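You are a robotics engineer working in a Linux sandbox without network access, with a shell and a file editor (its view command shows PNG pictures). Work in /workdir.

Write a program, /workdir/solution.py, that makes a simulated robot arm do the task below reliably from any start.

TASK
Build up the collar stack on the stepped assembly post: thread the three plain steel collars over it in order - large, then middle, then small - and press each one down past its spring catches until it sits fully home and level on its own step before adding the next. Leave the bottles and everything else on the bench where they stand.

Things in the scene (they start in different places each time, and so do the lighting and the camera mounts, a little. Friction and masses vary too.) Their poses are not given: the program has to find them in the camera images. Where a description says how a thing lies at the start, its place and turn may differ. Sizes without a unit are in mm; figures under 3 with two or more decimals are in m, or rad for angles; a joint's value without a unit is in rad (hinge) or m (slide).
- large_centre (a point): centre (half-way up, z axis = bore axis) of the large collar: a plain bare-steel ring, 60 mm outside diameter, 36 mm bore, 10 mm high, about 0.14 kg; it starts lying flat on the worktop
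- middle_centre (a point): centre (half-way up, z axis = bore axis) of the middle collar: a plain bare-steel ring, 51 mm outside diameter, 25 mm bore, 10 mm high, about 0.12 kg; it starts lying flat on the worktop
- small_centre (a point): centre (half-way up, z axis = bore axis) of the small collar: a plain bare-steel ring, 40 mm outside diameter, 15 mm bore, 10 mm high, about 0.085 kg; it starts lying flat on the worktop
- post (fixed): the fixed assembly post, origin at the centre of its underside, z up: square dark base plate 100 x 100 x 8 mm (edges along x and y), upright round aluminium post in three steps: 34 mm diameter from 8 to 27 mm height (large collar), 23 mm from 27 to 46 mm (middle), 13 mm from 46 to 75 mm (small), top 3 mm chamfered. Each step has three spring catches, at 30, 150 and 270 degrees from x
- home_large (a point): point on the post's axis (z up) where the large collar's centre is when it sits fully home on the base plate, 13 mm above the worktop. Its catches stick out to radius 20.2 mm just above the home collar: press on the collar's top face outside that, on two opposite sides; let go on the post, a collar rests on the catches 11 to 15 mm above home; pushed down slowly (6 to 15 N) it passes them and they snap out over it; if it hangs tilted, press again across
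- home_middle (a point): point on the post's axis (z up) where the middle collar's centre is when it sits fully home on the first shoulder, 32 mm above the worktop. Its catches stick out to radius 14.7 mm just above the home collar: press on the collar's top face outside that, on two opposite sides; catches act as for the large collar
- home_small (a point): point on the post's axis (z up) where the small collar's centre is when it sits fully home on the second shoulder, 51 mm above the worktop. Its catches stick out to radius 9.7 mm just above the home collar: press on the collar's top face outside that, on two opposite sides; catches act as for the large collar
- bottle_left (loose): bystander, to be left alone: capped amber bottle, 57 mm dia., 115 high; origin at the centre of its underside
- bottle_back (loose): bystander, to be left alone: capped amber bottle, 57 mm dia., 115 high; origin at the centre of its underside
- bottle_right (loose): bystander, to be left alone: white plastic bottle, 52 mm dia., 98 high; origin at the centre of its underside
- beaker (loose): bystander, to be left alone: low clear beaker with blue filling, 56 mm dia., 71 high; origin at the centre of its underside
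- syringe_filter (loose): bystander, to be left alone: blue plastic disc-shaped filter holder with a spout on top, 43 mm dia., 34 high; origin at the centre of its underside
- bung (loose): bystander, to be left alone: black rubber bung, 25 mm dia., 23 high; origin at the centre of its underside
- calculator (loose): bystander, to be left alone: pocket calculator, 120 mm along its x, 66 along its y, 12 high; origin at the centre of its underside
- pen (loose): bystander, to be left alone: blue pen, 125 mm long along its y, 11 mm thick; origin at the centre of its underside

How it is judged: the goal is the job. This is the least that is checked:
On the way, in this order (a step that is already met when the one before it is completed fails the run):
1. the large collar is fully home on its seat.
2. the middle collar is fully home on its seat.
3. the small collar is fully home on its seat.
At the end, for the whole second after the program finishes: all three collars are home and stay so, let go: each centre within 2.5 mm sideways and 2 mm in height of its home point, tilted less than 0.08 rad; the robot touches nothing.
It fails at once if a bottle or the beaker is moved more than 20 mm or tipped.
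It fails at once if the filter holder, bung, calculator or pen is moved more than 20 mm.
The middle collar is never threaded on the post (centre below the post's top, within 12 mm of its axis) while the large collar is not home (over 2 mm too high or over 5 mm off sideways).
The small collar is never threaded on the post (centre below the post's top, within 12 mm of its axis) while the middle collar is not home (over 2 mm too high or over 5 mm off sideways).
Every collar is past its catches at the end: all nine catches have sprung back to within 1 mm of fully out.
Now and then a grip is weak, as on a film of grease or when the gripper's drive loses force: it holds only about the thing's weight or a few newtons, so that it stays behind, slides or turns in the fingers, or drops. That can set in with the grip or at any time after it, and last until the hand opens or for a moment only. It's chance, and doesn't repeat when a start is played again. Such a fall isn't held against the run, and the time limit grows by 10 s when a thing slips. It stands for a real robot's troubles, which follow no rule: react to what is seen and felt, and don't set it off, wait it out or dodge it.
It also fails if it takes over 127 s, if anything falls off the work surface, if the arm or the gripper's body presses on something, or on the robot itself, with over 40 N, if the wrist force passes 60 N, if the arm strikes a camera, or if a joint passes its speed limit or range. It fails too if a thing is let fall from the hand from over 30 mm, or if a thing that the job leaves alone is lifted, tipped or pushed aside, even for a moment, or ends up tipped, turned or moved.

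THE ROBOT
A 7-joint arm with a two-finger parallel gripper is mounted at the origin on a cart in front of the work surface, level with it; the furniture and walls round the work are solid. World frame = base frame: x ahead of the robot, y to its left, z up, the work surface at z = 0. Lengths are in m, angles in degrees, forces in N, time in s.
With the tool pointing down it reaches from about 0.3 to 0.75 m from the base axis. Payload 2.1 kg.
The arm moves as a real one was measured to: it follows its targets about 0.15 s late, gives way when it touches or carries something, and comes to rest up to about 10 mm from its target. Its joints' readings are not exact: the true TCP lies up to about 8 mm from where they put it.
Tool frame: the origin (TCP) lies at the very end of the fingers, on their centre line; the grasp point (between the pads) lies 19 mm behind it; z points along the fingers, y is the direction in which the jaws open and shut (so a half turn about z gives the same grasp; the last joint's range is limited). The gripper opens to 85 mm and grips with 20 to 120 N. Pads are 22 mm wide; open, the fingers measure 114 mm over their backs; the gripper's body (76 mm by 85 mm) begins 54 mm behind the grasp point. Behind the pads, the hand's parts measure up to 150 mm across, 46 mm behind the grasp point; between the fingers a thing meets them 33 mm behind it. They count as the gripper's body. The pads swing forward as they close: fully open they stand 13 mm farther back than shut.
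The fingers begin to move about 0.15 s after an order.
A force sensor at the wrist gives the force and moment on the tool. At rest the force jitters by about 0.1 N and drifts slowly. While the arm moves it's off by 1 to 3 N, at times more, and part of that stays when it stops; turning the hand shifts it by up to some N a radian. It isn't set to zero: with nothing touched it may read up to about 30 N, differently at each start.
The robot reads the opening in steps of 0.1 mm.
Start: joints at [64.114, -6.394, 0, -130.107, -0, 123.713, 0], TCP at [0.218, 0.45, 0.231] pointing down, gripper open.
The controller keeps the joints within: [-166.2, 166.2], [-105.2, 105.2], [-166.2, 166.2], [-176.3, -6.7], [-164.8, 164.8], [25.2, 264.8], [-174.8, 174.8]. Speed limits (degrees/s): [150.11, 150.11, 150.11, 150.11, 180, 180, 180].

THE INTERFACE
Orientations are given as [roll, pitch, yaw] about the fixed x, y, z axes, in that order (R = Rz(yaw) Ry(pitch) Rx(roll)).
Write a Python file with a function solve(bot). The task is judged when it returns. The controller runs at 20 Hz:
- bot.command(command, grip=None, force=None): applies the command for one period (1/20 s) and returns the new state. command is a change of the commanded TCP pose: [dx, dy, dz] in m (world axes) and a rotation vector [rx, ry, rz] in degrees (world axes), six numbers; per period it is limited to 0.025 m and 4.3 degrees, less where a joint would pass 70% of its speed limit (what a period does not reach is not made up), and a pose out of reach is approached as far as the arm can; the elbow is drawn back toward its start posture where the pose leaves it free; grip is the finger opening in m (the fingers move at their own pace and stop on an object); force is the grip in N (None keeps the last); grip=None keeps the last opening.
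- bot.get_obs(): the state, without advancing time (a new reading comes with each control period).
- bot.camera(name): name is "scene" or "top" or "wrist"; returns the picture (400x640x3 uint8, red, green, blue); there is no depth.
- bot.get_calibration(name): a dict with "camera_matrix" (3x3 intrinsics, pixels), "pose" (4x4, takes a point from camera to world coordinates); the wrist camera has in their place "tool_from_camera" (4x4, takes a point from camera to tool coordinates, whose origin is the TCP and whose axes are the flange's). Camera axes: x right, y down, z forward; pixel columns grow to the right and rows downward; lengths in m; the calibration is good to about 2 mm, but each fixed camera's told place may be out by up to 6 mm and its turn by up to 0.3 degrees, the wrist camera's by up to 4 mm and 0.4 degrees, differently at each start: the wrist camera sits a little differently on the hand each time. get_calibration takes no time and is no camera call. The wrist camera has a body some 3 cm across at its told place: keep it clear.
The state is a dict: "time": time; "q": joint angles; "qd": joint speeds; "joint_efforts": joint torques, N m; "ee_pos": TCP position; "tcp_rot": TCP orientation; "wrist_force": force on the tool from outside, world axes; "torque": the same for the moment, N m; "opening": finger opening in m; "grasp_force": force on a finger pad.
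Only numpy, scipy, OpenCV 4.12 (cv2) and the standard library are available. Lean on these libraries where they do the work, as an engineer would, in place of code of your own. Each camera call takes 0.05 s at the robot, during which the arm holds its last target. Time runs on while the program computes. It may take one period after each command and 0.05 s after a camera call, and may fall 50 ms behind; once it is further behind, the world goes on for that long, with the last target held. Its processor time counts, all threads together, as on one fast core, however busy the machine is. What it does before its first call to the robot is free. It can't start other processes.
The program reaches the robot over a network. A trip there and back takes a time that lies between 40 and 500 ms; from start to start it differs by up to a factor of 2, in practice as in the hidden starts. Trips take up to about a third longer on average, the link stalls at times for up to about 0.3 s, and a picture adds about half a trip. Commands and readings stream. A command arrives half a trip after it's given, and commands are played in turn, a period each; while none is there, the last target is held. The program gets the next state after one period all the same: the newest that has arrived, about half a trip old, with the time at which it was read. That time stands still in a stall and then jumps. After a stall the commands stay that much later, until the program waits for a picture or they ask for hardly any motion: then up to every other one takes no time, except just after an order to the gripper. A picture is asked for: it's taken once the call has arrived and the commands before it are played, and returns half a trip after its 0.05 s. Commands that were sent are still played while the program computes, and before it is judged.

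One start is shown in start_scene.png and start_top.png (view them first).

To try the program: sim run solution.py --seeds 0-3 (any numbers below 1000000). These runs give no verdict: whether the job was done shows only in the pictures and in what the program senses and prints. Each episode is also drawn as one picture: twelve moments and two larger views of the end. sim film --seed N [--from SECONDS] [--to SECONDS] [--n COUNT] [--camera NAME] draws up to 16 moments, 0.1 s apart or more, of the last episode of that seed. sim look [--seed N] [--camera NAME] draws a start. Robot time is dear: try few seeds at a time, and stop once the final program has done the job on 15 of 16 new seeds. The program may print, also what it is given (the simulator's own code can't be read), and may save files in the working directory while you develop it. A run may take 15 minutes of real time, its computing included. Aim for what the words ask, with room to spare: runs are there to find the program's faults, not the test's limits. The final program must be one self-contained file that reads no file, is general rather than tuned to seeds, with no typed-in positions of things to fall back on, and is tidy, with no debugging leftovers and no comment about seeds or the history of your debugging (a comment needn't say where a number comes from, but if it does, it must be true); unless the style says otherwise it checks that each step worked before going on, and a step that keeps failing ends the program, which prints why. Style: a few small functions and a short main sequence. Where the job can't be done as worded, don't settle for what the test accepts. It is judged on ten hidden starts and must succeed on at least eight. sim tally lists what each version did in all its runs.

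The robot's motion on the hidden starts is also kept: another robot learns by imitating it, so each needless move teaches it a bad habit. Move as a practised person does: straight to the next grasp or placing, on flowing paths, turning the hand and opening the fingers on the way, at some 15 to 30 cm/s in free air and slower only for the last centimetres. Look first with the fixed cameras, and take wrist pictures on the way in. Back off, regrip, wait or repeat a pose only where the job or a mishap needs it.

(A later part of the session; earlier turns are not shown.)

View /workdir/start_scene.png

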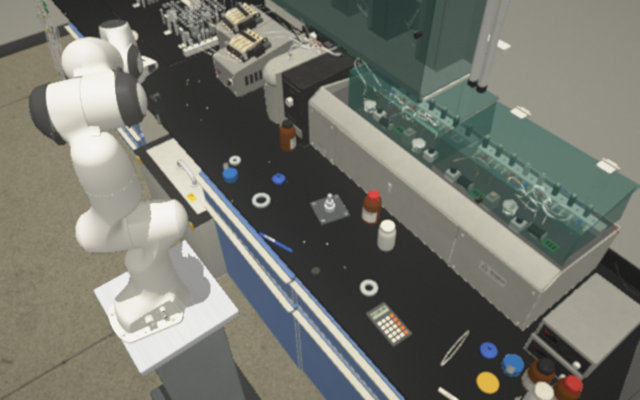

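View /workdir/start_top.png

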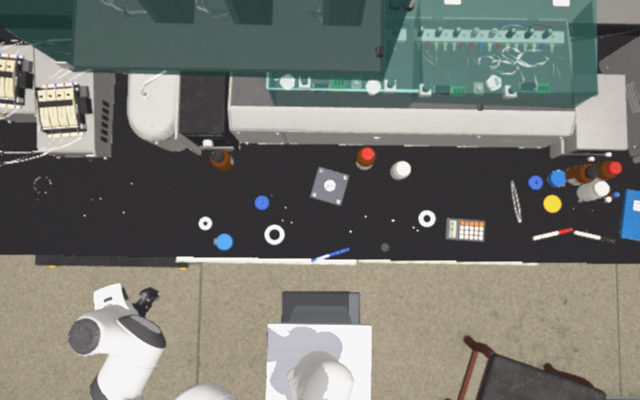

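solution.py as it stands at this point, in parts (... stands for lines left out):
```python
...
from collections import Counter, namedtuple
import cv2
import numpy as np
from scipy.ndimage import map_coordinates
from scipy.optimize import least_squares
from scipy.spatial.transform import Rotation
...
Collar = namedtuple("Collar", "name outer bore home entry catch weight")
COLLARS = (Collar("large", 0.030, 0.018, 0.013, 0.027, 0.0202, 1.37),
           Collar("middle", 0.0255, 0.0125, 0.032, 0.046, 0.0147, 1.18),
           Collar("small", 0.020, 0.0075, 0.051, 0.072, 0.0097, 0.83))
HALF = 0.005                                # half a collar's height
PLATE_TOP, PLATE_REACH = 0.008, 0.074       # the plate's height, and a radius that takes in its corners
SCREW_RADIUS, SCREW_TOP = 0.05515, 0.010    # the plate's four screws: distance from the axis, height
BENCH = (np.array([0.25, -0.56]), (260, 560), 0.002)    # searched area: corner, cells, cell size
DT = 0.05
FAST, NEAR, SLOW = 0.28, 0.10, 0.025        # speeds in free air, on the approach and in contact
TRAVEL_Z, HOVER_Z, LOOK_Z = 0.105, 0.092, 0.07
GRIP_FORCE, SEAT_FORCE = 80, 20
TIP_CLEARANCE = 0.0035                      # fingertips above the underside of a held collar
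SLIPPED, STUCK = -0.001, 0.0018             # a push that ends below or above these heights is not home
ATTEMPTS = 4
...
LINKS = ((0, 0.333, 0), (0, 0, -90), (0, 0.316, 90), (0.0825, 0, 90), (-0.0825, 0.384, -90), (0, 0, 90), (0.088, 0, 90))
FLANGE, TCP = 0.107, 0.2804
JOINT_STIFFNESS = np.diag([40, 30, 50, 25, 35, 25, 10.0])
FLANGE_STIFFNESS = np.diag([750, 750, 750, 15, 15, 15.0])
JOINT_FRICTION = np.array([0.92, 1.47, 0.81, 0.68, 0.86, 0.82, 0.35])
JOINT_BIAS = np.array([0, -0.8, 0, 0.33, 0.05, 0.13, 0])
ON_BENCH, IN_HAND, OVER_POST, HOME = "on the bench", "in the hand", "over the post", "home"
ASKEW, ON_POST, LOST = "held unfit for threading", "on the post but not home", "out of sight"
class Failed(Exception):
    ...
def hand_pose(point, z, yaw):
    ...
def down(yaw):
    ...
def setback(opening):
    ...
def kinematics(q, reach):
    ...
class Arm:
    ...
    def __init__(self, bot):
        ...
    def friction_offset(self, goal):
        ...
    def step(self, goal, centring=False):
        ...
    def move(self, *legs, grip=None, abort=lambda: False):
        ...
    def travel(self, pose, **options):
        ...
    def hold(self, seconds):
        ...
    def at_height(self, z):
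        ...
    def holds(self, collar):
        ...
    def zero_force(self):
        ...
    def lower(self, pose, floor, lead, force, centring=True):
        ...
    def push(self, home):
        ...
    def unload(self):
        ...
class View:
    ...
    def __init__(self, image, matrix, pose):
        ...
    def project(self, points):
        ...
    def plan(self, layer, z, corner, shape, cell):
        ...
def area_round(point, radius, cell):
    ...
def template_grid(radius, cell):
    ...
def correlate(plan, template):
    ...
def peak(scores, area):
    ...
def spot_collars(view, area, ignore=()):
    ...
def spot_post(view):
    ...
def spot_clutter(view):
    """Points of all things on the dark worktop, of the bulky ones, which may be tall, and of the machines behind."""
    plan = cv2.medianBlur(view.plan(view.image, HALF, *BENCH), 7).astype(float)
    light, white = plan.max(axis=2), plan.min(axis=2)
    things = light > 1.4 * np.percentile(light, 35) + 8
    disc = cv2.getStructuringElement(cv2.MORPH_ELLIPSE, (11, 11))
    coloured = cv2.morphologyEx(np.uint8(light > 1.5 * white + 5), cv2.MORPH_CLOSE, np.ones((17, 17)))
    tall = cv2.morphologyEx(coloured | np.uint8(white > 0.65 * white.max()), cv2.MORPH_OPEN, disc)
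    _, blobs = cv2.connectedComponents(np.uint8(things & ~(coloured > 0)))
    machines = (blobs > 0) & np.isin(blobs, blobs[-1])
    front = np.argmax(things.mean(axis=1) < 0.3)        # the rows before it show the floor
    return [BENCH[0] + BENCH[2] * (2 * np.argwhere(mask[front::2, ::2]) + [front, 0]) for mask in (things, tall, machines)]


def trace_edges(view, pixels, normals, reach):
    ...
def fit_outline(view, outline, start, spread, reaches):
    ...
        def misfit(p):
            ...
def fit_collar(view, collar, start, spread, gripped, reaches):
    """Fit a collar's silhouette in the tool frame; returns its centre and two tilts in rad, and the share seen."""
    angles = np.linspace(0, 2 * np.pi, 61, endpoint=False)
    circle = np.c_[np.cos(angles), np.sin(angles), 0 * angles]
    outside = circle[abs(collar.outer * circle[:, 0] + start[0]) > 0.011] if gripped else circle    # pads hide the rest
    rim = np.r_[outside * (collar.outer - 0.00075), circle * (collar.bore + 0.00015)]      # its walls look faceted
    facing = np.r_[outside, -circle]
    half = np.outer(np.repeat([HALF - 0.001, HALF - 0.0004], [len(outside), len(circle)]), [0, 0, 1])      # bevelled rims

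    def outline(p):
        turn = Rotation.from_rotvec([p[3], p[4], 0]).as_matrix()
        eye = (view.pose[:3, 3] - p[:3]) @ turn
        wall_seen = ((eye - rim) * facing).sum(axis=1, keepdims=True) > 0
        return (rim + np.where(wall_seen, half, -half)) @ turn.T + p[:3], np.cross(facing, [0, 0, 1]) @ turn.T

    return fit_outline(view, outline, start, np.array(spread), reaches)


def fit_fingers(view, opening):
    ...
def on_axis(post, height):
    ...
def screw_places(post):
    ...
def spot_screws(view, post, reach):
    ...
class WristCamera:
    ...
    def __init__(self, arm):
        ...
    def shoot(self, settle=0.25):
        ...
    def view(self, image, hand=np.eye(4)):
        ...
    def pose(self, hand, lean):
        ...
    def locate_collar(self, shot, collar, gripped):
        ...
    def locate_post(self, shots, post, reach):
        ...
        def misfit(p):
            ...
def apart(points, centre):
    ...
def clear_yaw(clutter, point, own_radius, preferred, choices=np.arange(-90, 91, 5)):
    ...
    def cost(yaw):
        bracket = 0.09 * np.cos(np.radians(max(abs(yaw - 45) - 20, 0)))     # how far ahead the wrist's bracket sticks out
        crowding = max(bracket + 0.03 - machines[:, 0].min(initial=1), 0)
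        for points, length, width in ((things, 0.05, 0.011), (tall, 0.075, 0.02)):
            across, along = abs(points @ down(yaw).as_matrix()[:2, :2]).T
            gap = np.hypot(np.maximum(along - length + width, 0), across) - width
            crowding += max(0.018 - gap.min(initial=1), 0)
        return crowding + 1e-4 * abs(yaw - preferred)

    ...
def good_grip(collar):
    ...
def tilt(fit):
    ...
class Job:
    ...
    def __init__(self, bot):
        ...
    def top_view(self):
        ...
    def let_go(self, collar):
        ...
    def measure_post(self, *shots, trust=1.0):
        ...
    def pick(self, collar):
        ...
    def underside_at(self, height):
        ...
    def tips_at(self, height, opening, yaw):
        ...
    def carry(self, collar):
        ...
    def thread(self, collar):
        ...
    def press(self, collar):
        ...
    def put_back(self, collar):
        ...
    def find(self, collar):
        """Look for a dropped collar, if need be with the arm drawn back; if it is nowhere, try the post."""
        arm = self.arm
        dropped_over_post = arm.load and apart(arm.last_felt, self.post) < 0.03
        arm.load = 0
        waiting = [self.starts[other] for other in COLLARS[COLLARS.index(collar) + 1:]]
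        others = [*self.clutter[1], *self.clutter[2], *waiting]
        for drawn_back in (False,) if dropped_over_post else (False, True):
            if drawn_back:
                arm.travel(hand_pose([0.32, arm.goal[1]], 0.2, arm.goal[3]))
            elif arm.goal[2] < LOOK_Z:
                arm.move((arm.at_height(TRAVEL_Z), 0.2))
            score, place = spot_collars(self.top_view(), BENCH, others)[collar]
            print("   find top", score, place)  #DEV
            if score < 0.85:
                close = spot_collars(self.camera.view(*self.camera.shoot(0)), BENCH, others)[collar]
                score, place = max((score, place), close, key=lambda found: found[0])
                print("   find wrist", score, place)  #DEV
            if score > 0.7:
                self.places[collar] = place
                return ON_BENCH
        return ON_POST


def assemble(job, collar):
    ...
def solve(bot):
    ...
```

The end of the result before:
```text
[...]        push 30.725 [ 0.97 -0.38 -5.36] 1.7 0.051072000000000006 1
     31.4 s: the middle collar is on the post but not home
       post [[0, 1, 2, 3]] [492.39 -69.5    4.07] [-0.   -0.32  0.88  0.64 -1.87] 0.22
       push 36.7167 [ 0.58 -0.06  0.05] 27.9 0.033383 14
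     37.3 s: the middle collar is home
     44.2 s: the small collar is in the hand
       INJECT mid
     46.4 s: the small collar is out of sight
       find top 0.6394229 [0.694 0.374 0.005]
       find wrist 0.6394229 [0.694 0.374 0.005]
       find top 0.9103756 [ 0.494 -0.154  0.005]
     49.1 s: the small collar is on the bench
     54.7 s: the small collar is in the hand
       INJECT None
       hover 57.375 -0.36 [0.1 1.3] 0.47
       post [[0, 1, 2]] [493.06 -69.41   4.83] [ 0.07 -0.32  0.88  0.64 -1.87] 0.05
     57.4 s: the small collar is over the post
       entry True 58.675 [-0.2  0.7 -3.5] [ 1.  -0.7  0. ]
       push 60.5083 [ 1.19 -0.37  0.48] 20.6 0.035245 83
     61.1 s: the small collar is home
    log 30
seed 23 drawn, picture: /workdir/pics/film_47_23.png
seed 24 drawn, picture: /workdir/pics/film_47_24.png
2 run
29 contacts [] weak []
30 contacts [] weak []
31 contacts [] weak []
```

```bash
cd /workdir && sed -i 's/            if score > 0.7:\n                self.places/X/' solution.py && python - <<'E'
s=open('solution.py').read()
a='''            if score > 0.7:
                self.places'''
assert s.count(a)==1
s=s.replace(a,a.replace('0.7:','0.75:'))
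open('withprints.py','w').write(s)
open('solution.py','w').write(''.join(l for l in s.splitlines(True) if '#DEV' not in l))
E
python -m pyflakes solution.py 2>&1 | head; awk 'length>120{print FILENAME": "FNR": "length}' solution.py; wc -l solution.py
python - <<'E'
import re,collections
s=open('/workdir/solution.py').read()
c=collections.Counter(re.findall(r'[A-Za-z_]\w*',re.sub(r'""".*?"""|#[^\n]*','',s,flags=re.S)))
print([k for k,v in c.items() if v==1])
E
grep -n -i -E 'seed|debug|dev\b' solution.py; sed -n '430,600p' solution.py
```

```text
solution.py: 259: 123
solution.py: 299: 122
solution.py: 424: 122
solution.py: 518: 125
solution.py: 525: 122
solution.py: 534: 129
631 solution.py
['collections', 'numpy', 'ndimage', 'optimize', 'spatial', 'transform', 'large', 'middle', 'small', 'bench', 'over', 'unfit', 'threading', 'but', 'out', 'of', 'sight', 'Exception', 'sqrt', 'from_matrix', 'pinv', 'ceil', 'vstack', 'hanning', 'average', 'weights', 'warpPerspective', 'flags', 'INTER_LINEAR', 'WARP_INVERSE_MAP', 'mgrid', 'GaussianBlur', 'pad', 'matchTemplate', 'TM_CCOEFF_NORMED', 'unravel_index', 'dilate', 'rint', 'medianBlur', 'float', 'percentile', 'getStructuringElement', 'MORPH_ELLIPSE', 'MORPH_CLOSE', 'MORPH_OPEN', 'connectedComponents', 'isin', 'argwhere', 'order', 'mode', 'nearest', 'minimum', 'diff', 'take_along_axis', 'loss', 'cauchy', 'f_scale', 'max_nfev', 'pi', 'endpoint', 'repeat', 'sorted', 'list', 'enumerate', 'tool_from_camera', 'map', 'concatenate', 'x_scale', 'values', 'does', 'show', 'all', 'three', 'dict', 'apply', 'inf', 'elif', 'again', 'after', 'try', 'except', 'Stopped']
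        return crowding + 1e-4 * abs(yaw - preferred)

    return min(choices, key=cost)


def good_grip(collar):
    """The centre and tilts of a well-gripped collar in the tool frame."""
    return np.array([0, 0, TIP_CLEARANCE - HALF - setback(2 * collar.outer), 0, 0])


def tilt(fit):
    return np.degrees(np.hypot(*fit[3:]))


class Job:
    """What is known of the bench, and the steps. Each step returns where its collar is afterwards."""

    def __init__(self, bot):
        self.arm = Arm(bot)
        self.camera = WristCamera(self.arm)
        view = self.top_view()
        collars, (post_score, self.post) = spot_collars(view, BENCH), spot_post(view)
        if min(post_score, *(score for score, _ in collars.values())) < 0.7:
            raise Failed("the top camera does not show the post and all three collars")
        self.starts = {collar: place for collar, (_, place) in collars.items()}
        self.places = dict(self.starts)
        self.clutter = spot_clutter(view)
        corner = np.degrees(self.post[3]) - 45      # with a corner of the plate toward it, the camera sees three screws
        self.post_yaw = clear_yaw(self.clutter, self.post, PLATE_REACH, corner - np.clip(corner, -10, 10))
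        self.post_measured = False  # by the wrist camera
        self.held = None            # centre and tilts of the held collar in the tool frame

    def top_view(self):
        calibration = self.arm.bot.get_calibration("top")
        return View(self.arm.bot.camera("top"), calibration["camera_matrix"], calibration["pose"])

    def let_go(self, collar):
        self.arm.unload()
        self.arm.grip, self.arm.load = 2 * collar.outer + 0.012, 0
        self.arm.hold(0.25)

    def measure_post(self, *shots, trust=1.0):
        """Move the post's pose toward what the shots show; returns whether it has been measured at all."""
        post = self.camera.locate_post(shots, self.post, 0.007 if self.post_measured else 0.022)
        if post is not None:
            self.post = self.post + trust * (post - self.post) if self.post_measured else post
            self.post_measured = True
        return self.post_measured

    def pick(self, collar):
        """Measure the collar from just above it, grip it near the fingertips and see how it sits there."""
        arm, place = self.arm, self.places[collar]
        self.clutter = [points[apart(points, self.starts[collar]) > collar.outer + 0.008] for points in self.clutter]
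        yaw = clear_yaw(self.clutter, place, 0, (arm.goal[3] + self.post_yaw) / 2)
        arm.travel(hand_pose(place, LOOK_Z, yaw), grip=2 * collar.outer + 0.018)
        image, hand = self.camera.shoot()
        fit, share = self.camera.locate_collar((image, hand), collar, False)
        centre = hand[:3] @ np.r_[fit[:3], 1]
        if share < 0.5:
            return LOST
        self.places[collar] = centre
        z = centre[2] + good_grip(collar)[2]
        arm.move((hand_pose(centre, z + 0.03, yaw), 0.16), (hand_pose(centre, z + 0.006, yaw), NEAR),
                 (hand_pose(centre, z, yaw), SLOW))
        for _ in range(2):
            arm.grip = 2 * collar.outer - 0.014
            self.held, share = self.camera.locate_collar(self.camera.shoot(0.55), collar, True)
            if arm.holds(collar) and arm.obs["grasp_force"] > GRIP_FORCE / 2:
                arm.load = collar.weight
                return IN_HAND if share > 0.5 and tilt(self.held) < 8 else ASKEW
            self.let_go(collar)
        return ON_BENCH

    def underside_at(self, height):
        """The hand pose that puts the held collar round the post's axis with its underside at this height."""
        return np.r_[on_axis(self.post, height + HALF) - down(self.post_yaw).apply(self.held[:3]), self.post_yaw]

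    def tips_at(self, height, opening, yaw):
        """The hand pose that puts the fingertips either side of the post's axis at this height."""
        return np.r_[on_axis(self.post, height) - [0, 0, setback(opening)], yaw]

    def carry(self, collar):
        """Bring the collar over the post, check that it has not slipped and measure the post."""
        arm = self.arm
        arm.travel(self.underside_at(HOVER_Z), abort=lambda: not arm.holds(collar))
        if not arm.holds(collar):
            return LOST
        shot = self.camera.shoot()
        self.held, share = fit_collar(self.camera.view(shot[0]), collar, self.held, (0, 0, 0.002, 0, 0.03), True, (2.5, 2.5))
        measured = self.measure_post(shot, trust=0.5)
        if not arm.holds(collar):
            return LOST
        if share < 0.35 or tilt(self.held) > 8 or not measured:
            return ASKEW
        if collar is COLLARS[0]:    # its bore clears the upper steps, so a second look on the way down is safe
            arm.move((self.underside_at(0.084), 0.12), (self.underside_at(0.054), 0.12), (self.underside_at(0.044), 0.05))
            self.measure_post(shot, self.camera.shoot(0.35))
        return OVER_POST

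    def thread(self, collar):
        """Lower the collar onto its step, looking again if it lands on the shoulder, and push it home."""
        arm = self.arm
        for _ in range(3):
            arm.zero_force()
            entered = arm.lower(self.underside_at(collar.entry - 0.006), self.underside_at(collar.entry - 0.0025)[2], 0.007, 3.5)
            if entered or not arm.holds(collar):
                break
            arm.move((self.underside_at(collar.entry + 0.01), 0.05))
            self.measure_post(self.camera.shoot(0.35))
        else:
            arm.move((self.underside_at(HOVER_Z), 0.05))
            return ASKEW
        home = self.underside_at(collar.home - HALF)
        height = arm.push(hand_pose(arm.obs["ee_pos"], *home[2:])) if arm.holds(collar) else np.inf
        seated = SLIPPED < height < STUCK and arm.holds(collar) and tilt(self.held) < 4.5
        self.let_go(collar)
        return HOME if seated else ON_POST

    def press(self, collar):
        """Press on the top face of a collar lying on the post, on two opposite sides and, if need be, across."""
        arm, gap = self.arm, 2 * (collar.catch + 0.002)
        across = [yaw for yaw in range(-90, 91, 5) if 55 <= abs(yaw - self.post_yaw) <= 125]
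        for yaw in (self.post_yaw, clear_yaw(self.clutter, self.post, PLATE_REACH, self.post_yaw, across)):
            above = self.tips_at(collar.entry + 0.026, gap, yaw)
            if arm.goal[2] < above[2]:
                arm.move((arm.at_height(above[2]), NEAR))
            arm.grip = gap
            if apart(arm.goal[:2], above) < 0.015 and abs(yaw - arm.goal[3]) < 1:
                arm.move((above, NEAR))
            else:
                arm.travel(above)
            self.measure_post(self.camera.shoot(0.3), trust=0.5)
            arm.zero_force()
            height = arm.push(self.tips_at(collar.home + HALF - 0.0006, gap, yaw))      # the fingers give a little
            self.let_go(collar)
            if height < STUCK:
                return HOME if height > -0.003 else LOST
            if height > 0.016:      # it lies on the shoulder: pinch it toward the axis
                arm.grip = 2 * collar.outer + 0.018
                arm.move((self.tips_at(collar.entry + 0.004, 2 * collar.outer, yaw), SLOW))
                arm.grip = 2 * collar.outer - 0.002
                arm.hold(0.6)
                self.let_go(collar)
        return LOST     # make sure that it is on the post at all before pressing again

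    def put_back(self, collar):
        """Lay a collar that cannot be threaded as it is held flat on its starting place."""
        arm, place = self.arm, self.starts[collar]
        yaw = clear_yaw(self.clutter, place, 0, arm.goal[3])
        arm.travel(hand_pose(place, 0.05, yaw), abort=lambda: not arm.holds(collar))
        if not arm.holds(collar):
            return LOST
        arm.hold(0.3)
        arm.zero_force()
        arm.lower(hand_pose(place, 0.015, yaw), -0.02, 0.014, 6, centring=False)
        self.let_go(collar)
        self.places[collar] = place
        return ON_BENCH

    def find(self, collar):
        """Look for a dropped collar, if need be with the arm drawn back; if it is nowhere, try the post."""
        arm = self.arm
        dropped_over_post = arm.load and apart(arm.last_felt, self.post) < 0.03
        arm.load = 0
        waiting = [self.starts[other] for other in COLLARS[COLLARS.index(collar) + 1:]]
        others = [*self.clutter[1], *self.clutter[2], *waiting]
        for drawn_back in (False,) if dropped_over_post else (False, True):
            if drawn_back:
                arm.travel(hand_pose([0.32, arm.goal[1]], 0.2, arm.goal[3]))
            elif arm.goal[2] < LOOK_Z:
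                arm.move((arm.at_height(TRAVEL_Z), 0.2))
```

```bash
cd /workdir && python - <<'E'
s=open('solution.py').read()
def R(a,b):
    global s
    assert s.count(a)==1,a
    s=s.replace(a,b)
R('''    return [BENCH[0] + BENCH[2] * (2 * np.argwhere(mask[front::2, ::2]) + [front, 0]) for mask in (things, tall, machines)]''',
'''    return [BENCH[0] + BENCH[2] * (2 * np.argwhere(mask[front::2, ::2]) + [front, 0])
            for mask in (things, tall, machines)]''')
R('''[0, 0, 1])      # bevelled rims''','''[0, 0, 1])    # bevelled rims''')
R('''        self.held, share = fit_collar(self.camera.view(shot[0]), collar, self.held, (0, 0, 0.002, 0, 0.03), True, (2.5, 2.5))''',
'''        self.held, share = fit_collar(self.camera.view(shot[0]), collar, self.held,
                                      (0, 0, 0.002, 0, 0.03), True, (2.5, 2.5))''')
R('''(self.underside_at(0.054), 0.12), (self.underside_at(0.044), 0.05))''','''(self.underside_at(0.054), 0.12),
                     (self.underside_at(0.044), 0.05))''')
R('''            entered = arm.lower(self.underside_at(collar.entry - 0.006), self.underside_at(collar.entry - 0.0025)[2], 0.007, 3.5)
            if entered or not arm.holds(collar):''','''            on_step = self.underside_at(collar.entry - 0.0025)[2]
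            if arm.lower(self.underside_at(collar.entry - 0.006), on_step, 0.007, 3.5) or not arm.holds(collar):''')
R('''     # how far ahead the wrist's bracket sticks out''','''     # the wrist bracket's reach ahead''')
open('solution.py','w').write(s)
E
awk 'length>120{print FNR": "length}' solution.py; sim run solution.py --seeds 100-103
```

```text
seed 100: ran (44.83 s, 0.05 s of it while the program computed)
  peaks (forces smoothed over 0.04 s; joint_speed as a share of its limit): {'wrist_N': 29.45, 'joint_speed': 0.2}
  printed:
      6.2 s: the large collar is in the hand
     11.7 s: the large collar is over the post
     15.4 s: the large collar is home
     21.3 s: the middle collar is in the hand
     24.7 s: the middle collar is over the post
     28.8 s: the middle collar is home
     34.6 s: the small collar is in the hand
     38.1 s: the small collar is over the post
     42.2 s: the small collar is home
seed 101: ran (48.78 s, 0.07 s of it while the program computed)
  peaks (forces smoothed over 0.04 s; joint_speed as a share of its limit): {'wrist_N': 28.65, 'joint_speed': 0.36}
  printed:
      8.1 s: the large collar is in the hand
     13.9 s: the large collar is over the post
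     17.5 s: the large collar is home
     24.7 s: the middle collar is in the hand
     27.7 s: the middle collar is over the post
     32.0 s: the middle collar is home
     38.3 s: the small collar is in the hand
     42.2 s: the small collar is over the post
     46.3 s: the small collar is home
seed 102: ran (47.68 s, 0.05 s of it while the program computed)
  peaks (forces smoothed over 0.04 s; joint_speed as a share of its limit): {'wrist_N': 29.5, 'joint_speed': 0.24}
  printed:
      5.9 s: the large collar is in the hand
     10.6 s: the large collar is over the post
     14.1 s: the large collar is home
     19.4 s: the middle collar is in the hand
     22.4 s: the middle collar is over the post
     26.2 s: the middle collar is home
     31.9 s: the small collar is in the hand
     33.2 s: the small collar is out of sight
     34.0 s: the small collar is on the bench
     38.1 s: the small collar is in the hand
     41.7 s: the small collar is over the post
     45.3 s: the small collar is home
seed 103: ran (41.63 s, 0.05 s of it while the program computed)
  peaks (forces smoothed over 0.04 s; joint_speed as a share of its limit): {'wrist_N': 30.15, 'joint_speed': 0.2}
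  printed:
      5.6 s: the large collar is in the hand
     10.6 s: the large collar is over the post
     13.8 s: the large collar is home
     19.6 s: the middle collar is in the hand
     22.9 s: the middle collar is over the post
     26.6 s: the middle collar is home
     32.2 s: the small collar is in the hand
     35.5 s: the small collar is over the post
     39.1 s: the small collar is home
seed 100 drawn, picture: /workdir/pics/film_51_100.png
seed 101 drawn, picture: /workdir/pics/film_51_101.png
seed 102 drawn, picture: /workdir/pics/film_51_102.png
seed 103 drawn, picture: /workdir/pics/film_51_103.png
4 run
```

View /workdir/pics/film_51_102.png

```bash
cd /workdir && cat > ends.py <<'E'
import sys,glob,cv2,numpy as np
rows=[]
for s in sys.argv[1:]:
    f=sorted(glob.glob(f'pics/film_*_{s}.png'),key=lambda p:int(p.split('_')[1]))[-1]
    im=cv2.imread(f)[675:]
    im=np.uint8(255*(im/255.)**0.7); cv2.putText(im,s,(10,40),0,1,(0,255,255),2); rows.append(im)
cv2.imwrite('ends.png',np.vstack(rows))
E
python ends.py 100 101 103
```

View /workdir/ends.png

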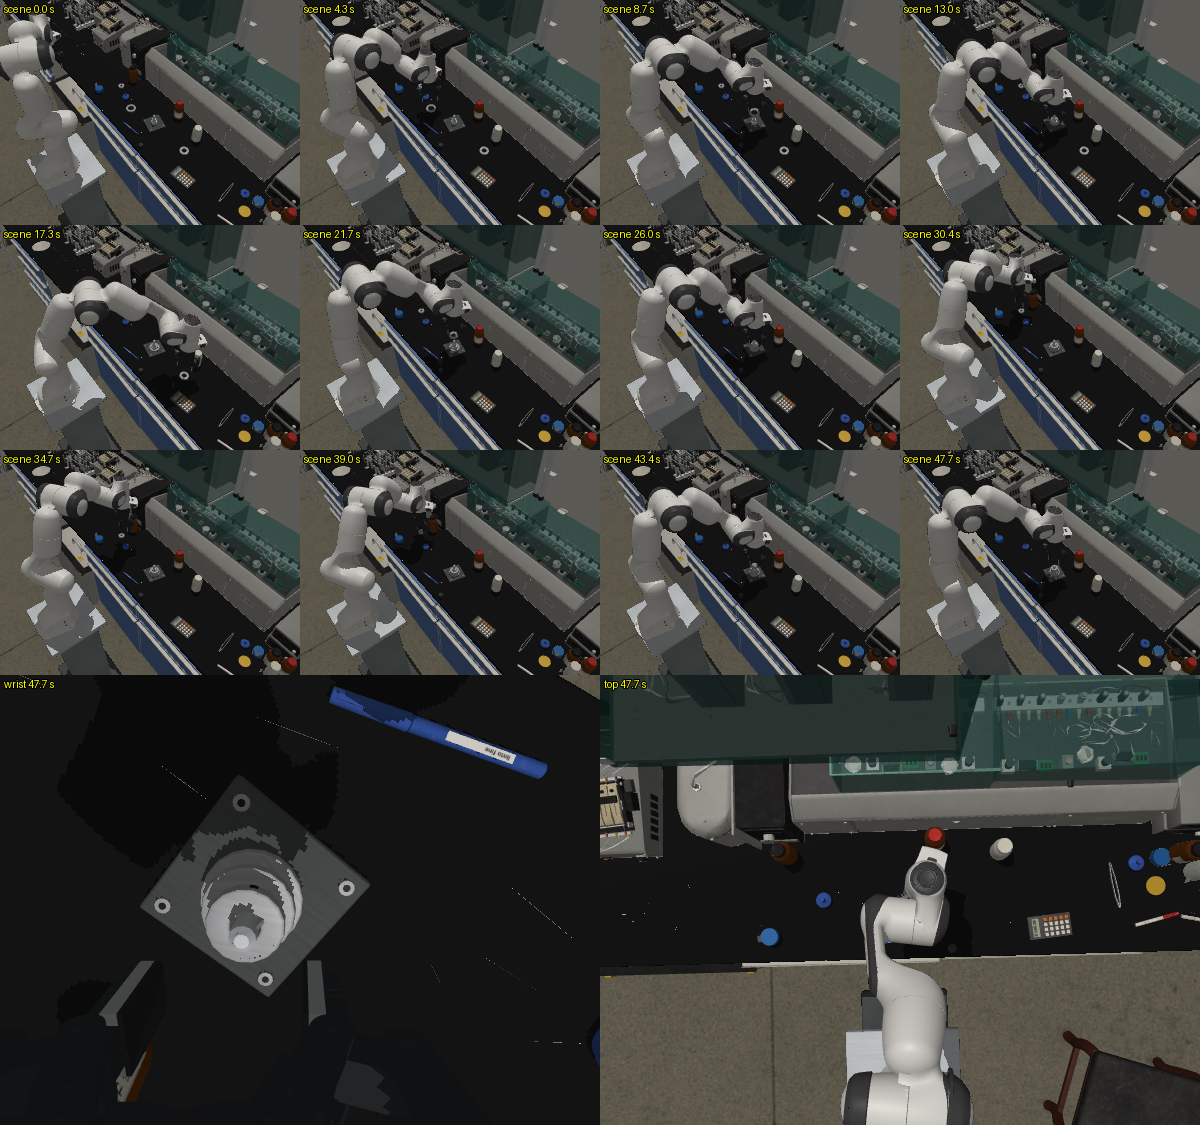

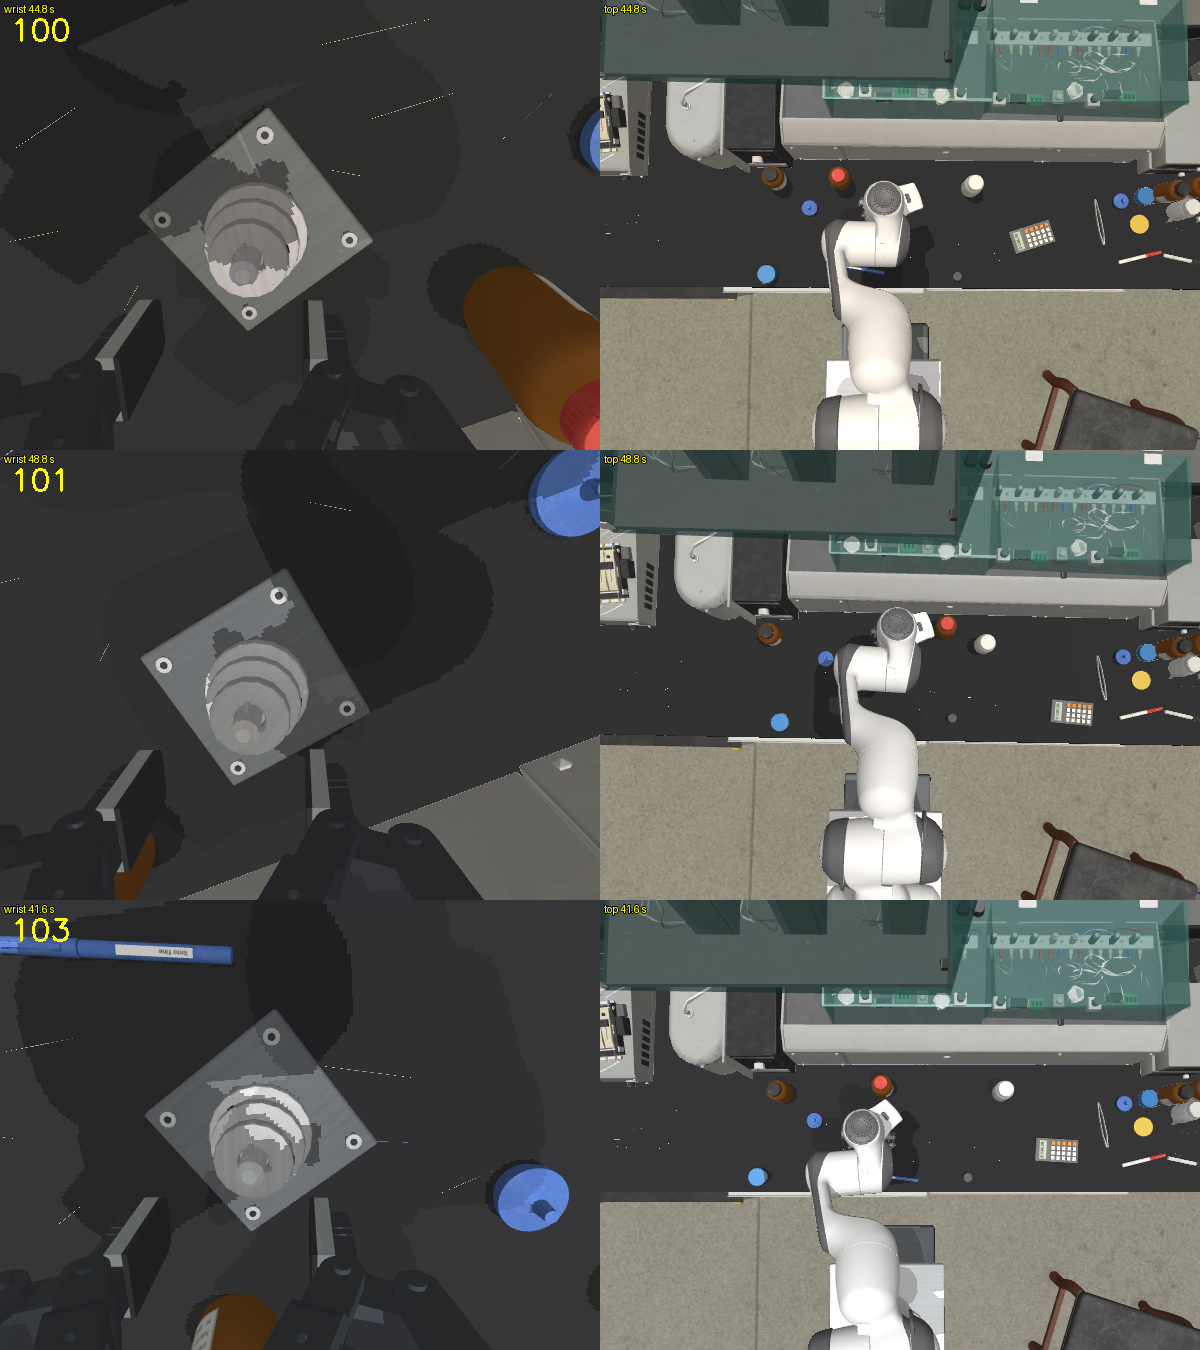

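```bash
cd /workdir && sim run solution.py --seeds 104-109 | grep -v drawn; python ends.py 104 105 106; mv ends.png e1.png; python ends.py 107 108 109
```

View /workdir/e1.png

View /workdir/ends.png

```text
seed 104: ran (55.06 s, 0.56 s of it while the program computed)
  peaks (forces smoothed over 0.04 s; joint_speed as a share of its limit): {'wrist_N': 27.63, 'joint_speed': 0.26}
  printed:
      8.8 s: the large collar is on the bench
     14.0 s: the large collar is in the hand
     19.4 s: the large collar is over the post
     23.3 s: the large collar is home
     31.1 s: the middle collar is in the hand
     34.3 s: the middle collar is over the post
     38.7 s: the middle collar is home
     44.7 s: the small collar is in the hand
     48.3 s: the small collar is over the post
     52.5 s: the small collar is home
seed 105: ran (42.98 s, 0.05 s of it while the program computed)
  peaks (forces smoothed over 0.04 s; joint_speed as a share of its limit): {'wrist_N': 30.31, 'joint_speed': 0.42}
  printed:
      7.3 s: the large collar is in the hand
     12.8 s: the large collar is over the post
     16.0 s: the large collar is home
     21.9 s: the middle collar is in the hand
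     25.4 s: the middle collar is over the post
     29.2 s: the middle collar is home
     34.2 s: the small collar is in the hand
     37.0 s: the small collar is over the post
     40.5 s: the small collar is home
seed 106: ran (44.58 s, 0.13 s of it while the program computed)
  peaks (forces smoothed over 0.04 s; joint_speed as a share of its limit): {'wrist_N': 27.71, 'joint_speed': 0.26}
  printed:
      6.3 s: the large collar is in the hand
     11.4 s: the large collar is over the post
     15.1 s: the large collar is home
     20.9 s: the middle collar is in the hand
     24.2 s: the middle collar is over the post
     28.1 s: the middle collar is home
     34.0 s: the small collar is in the hand
     37.8 s: the small collar is over the post
     42.0 s: the small collar is home
seed 107: ran (44.28 s, 0.1 s of it while the program computed)
  peaks (forces smoothed over 0.04 s; joint_speed as a share of its limit): {'wrist_N': 26.86, 'joint_speed': 0.24}
  printed:
      7.4 s: the large collar is in the hand
     13.2 s: the large collar is over the post
     16.5 s: the large collar is home
     22.2 s: the middle collar is in the hand
     25.5 s: the middle collar is over the post
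     29.4 s: the middle collar is home
     34.8 s: the small collar is in the hand
     38.1 s: the small collar is over the post
     41.9 s: the small collar is home
seed 108: ran (43.24 s)
  peaks (forces smoothed over 0.04 s; joint_speed as a share of its limit): {'wrist_N': 28.95, 'joint_speed': 0.23}
  printed:
      6.0 s: the large collar is in the hand
     11.5 s: the large collar is over the post
     15.2 s: the large collar is home
     20.8 s: the middle collar is in the hand
     23.8 s: the middle collar is over the post
     27.8 s: the middle collar is home
     33.4 s: the small collar is in the hand
     36.6 s: the small collar is over the post
     40.6 s: the small collar is home
seed 109: ran (48.88 s)
  peaks (forces smoothed over 0.04 s; joint_speed as a share of its limit): {'wrist_N': 30.94, 'joint_speed': 0.27}
  printed:
      5.5 s: the large collar is in the hand
     11.3 s: the large collar is over the post
     14.6 s: the large collar is home
     22.3 s: the middle collar is on the bench
     26.8 s: the middle collar is in the hand
     30.0 s: the middle collar is over the post
     33.8 s: the middle collar is home
     39.5 s: the small collar is in the hand
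     42.9 s: the small collar is over the post
     46.5 s: the small collar is home
6 run
```

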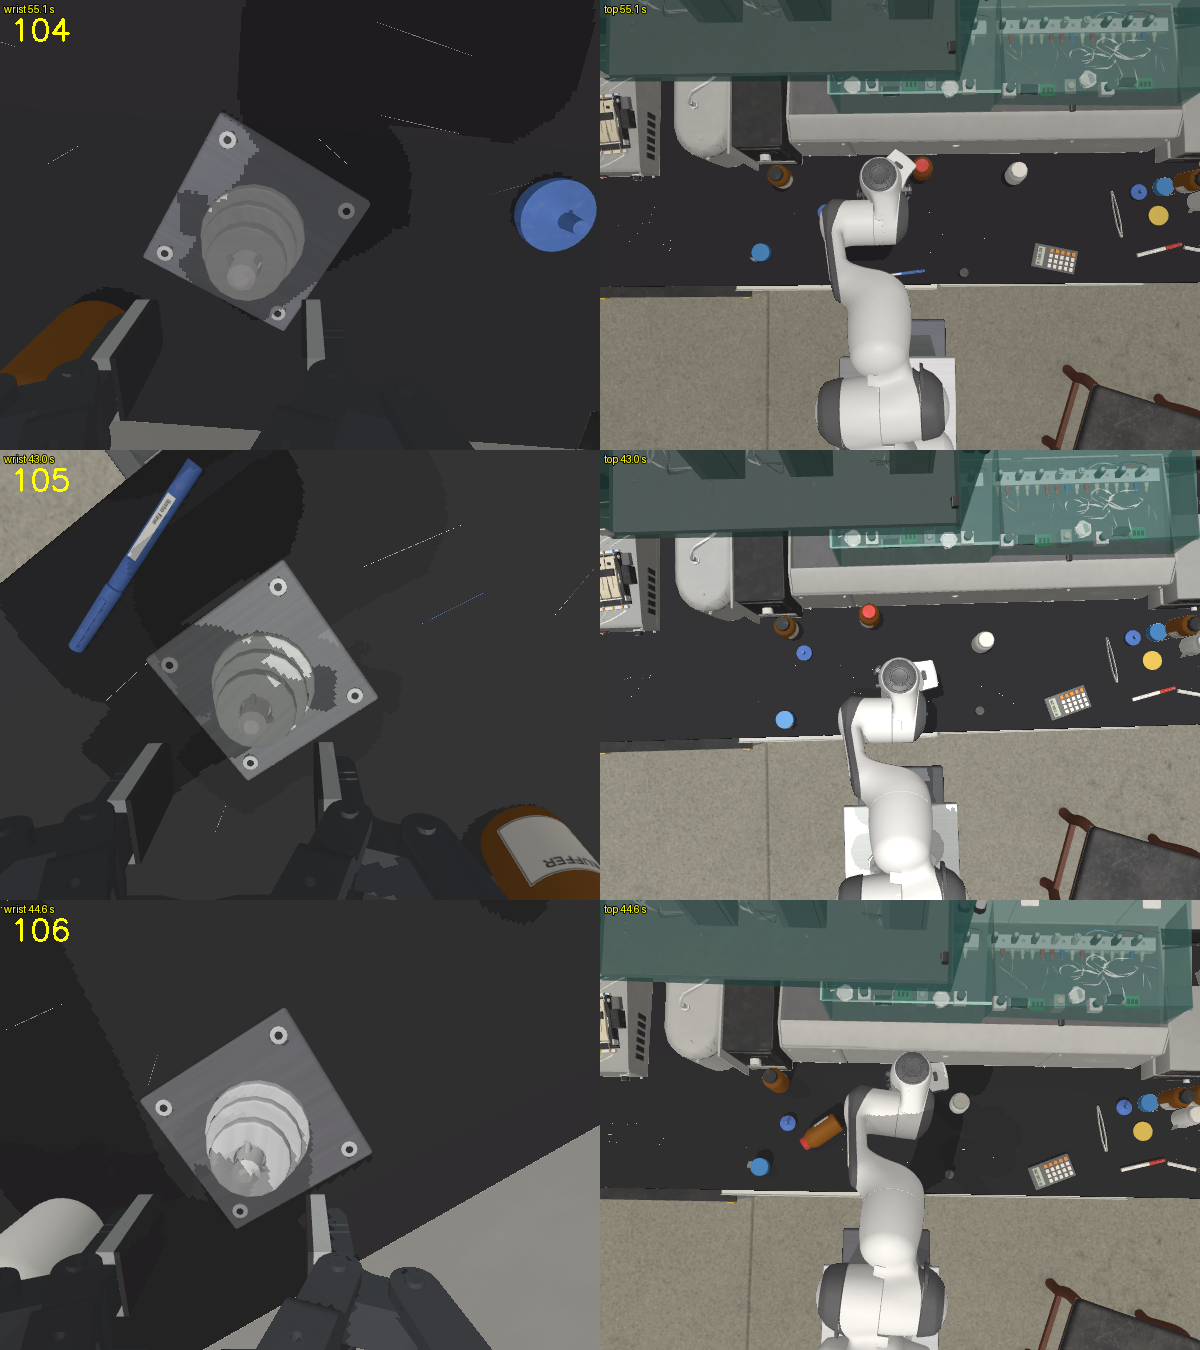

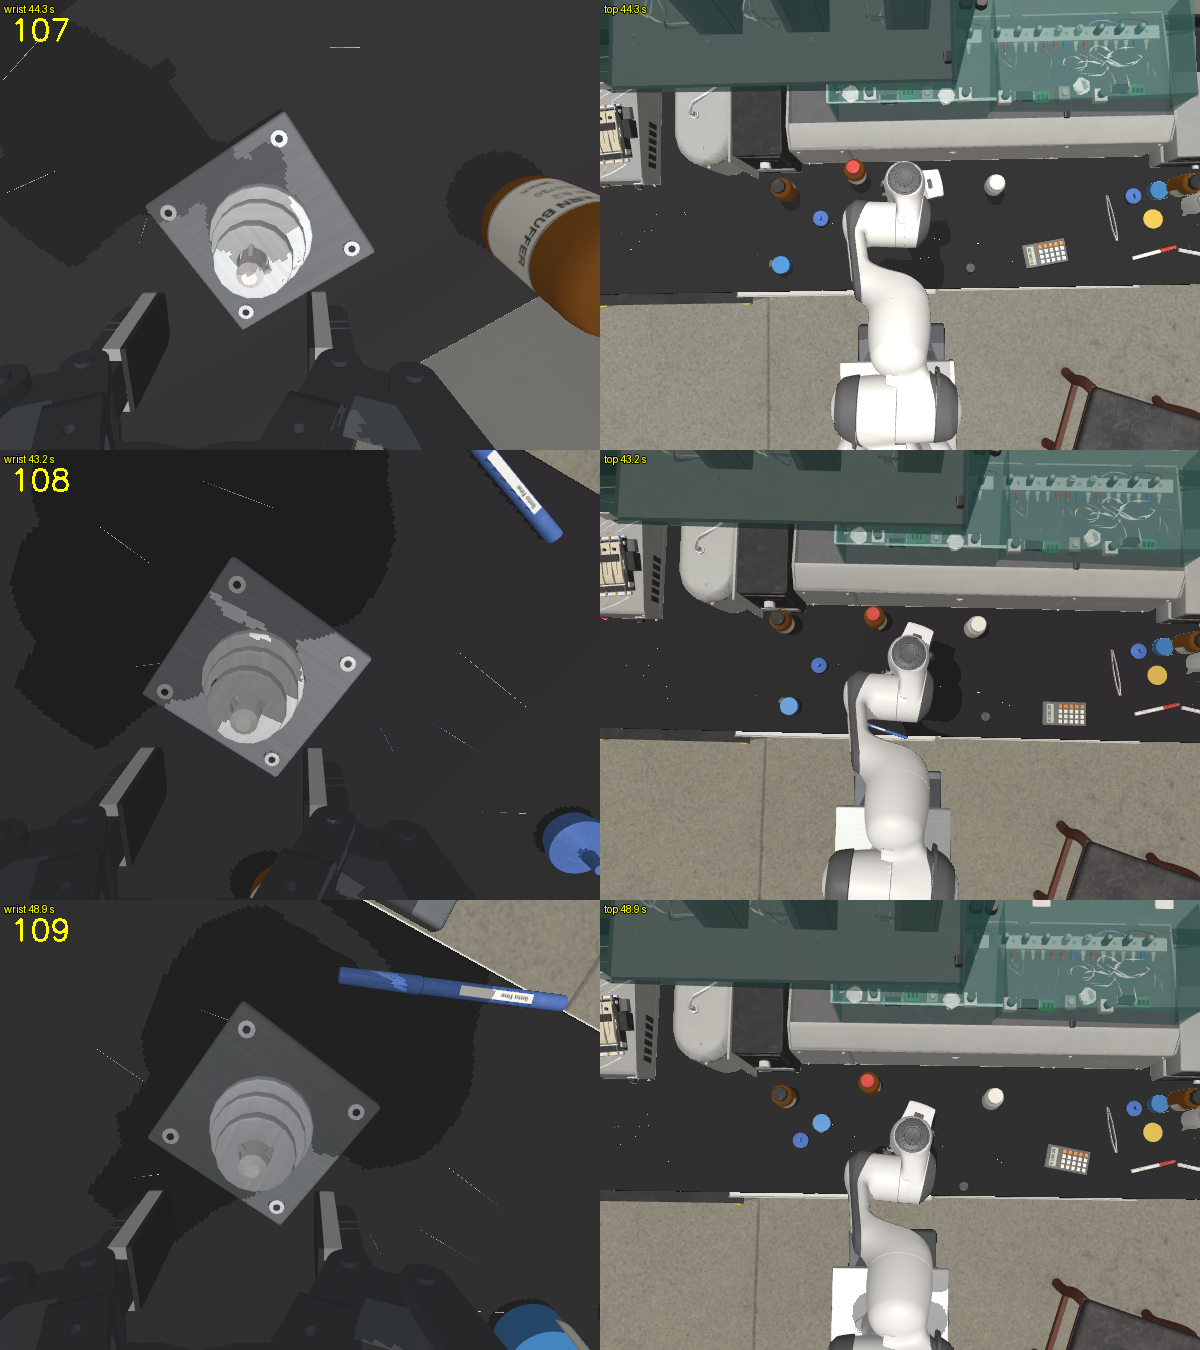

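```bash
cd /workdir && ls pics/*106*; sim film --seed 106 --from 0 --to 44 --n 16 --camera top
```

```text
pics/film_57_106.png
picture: /workdir/pics/part_2_106.png
```

View /workdir/pics/part_2_106.png

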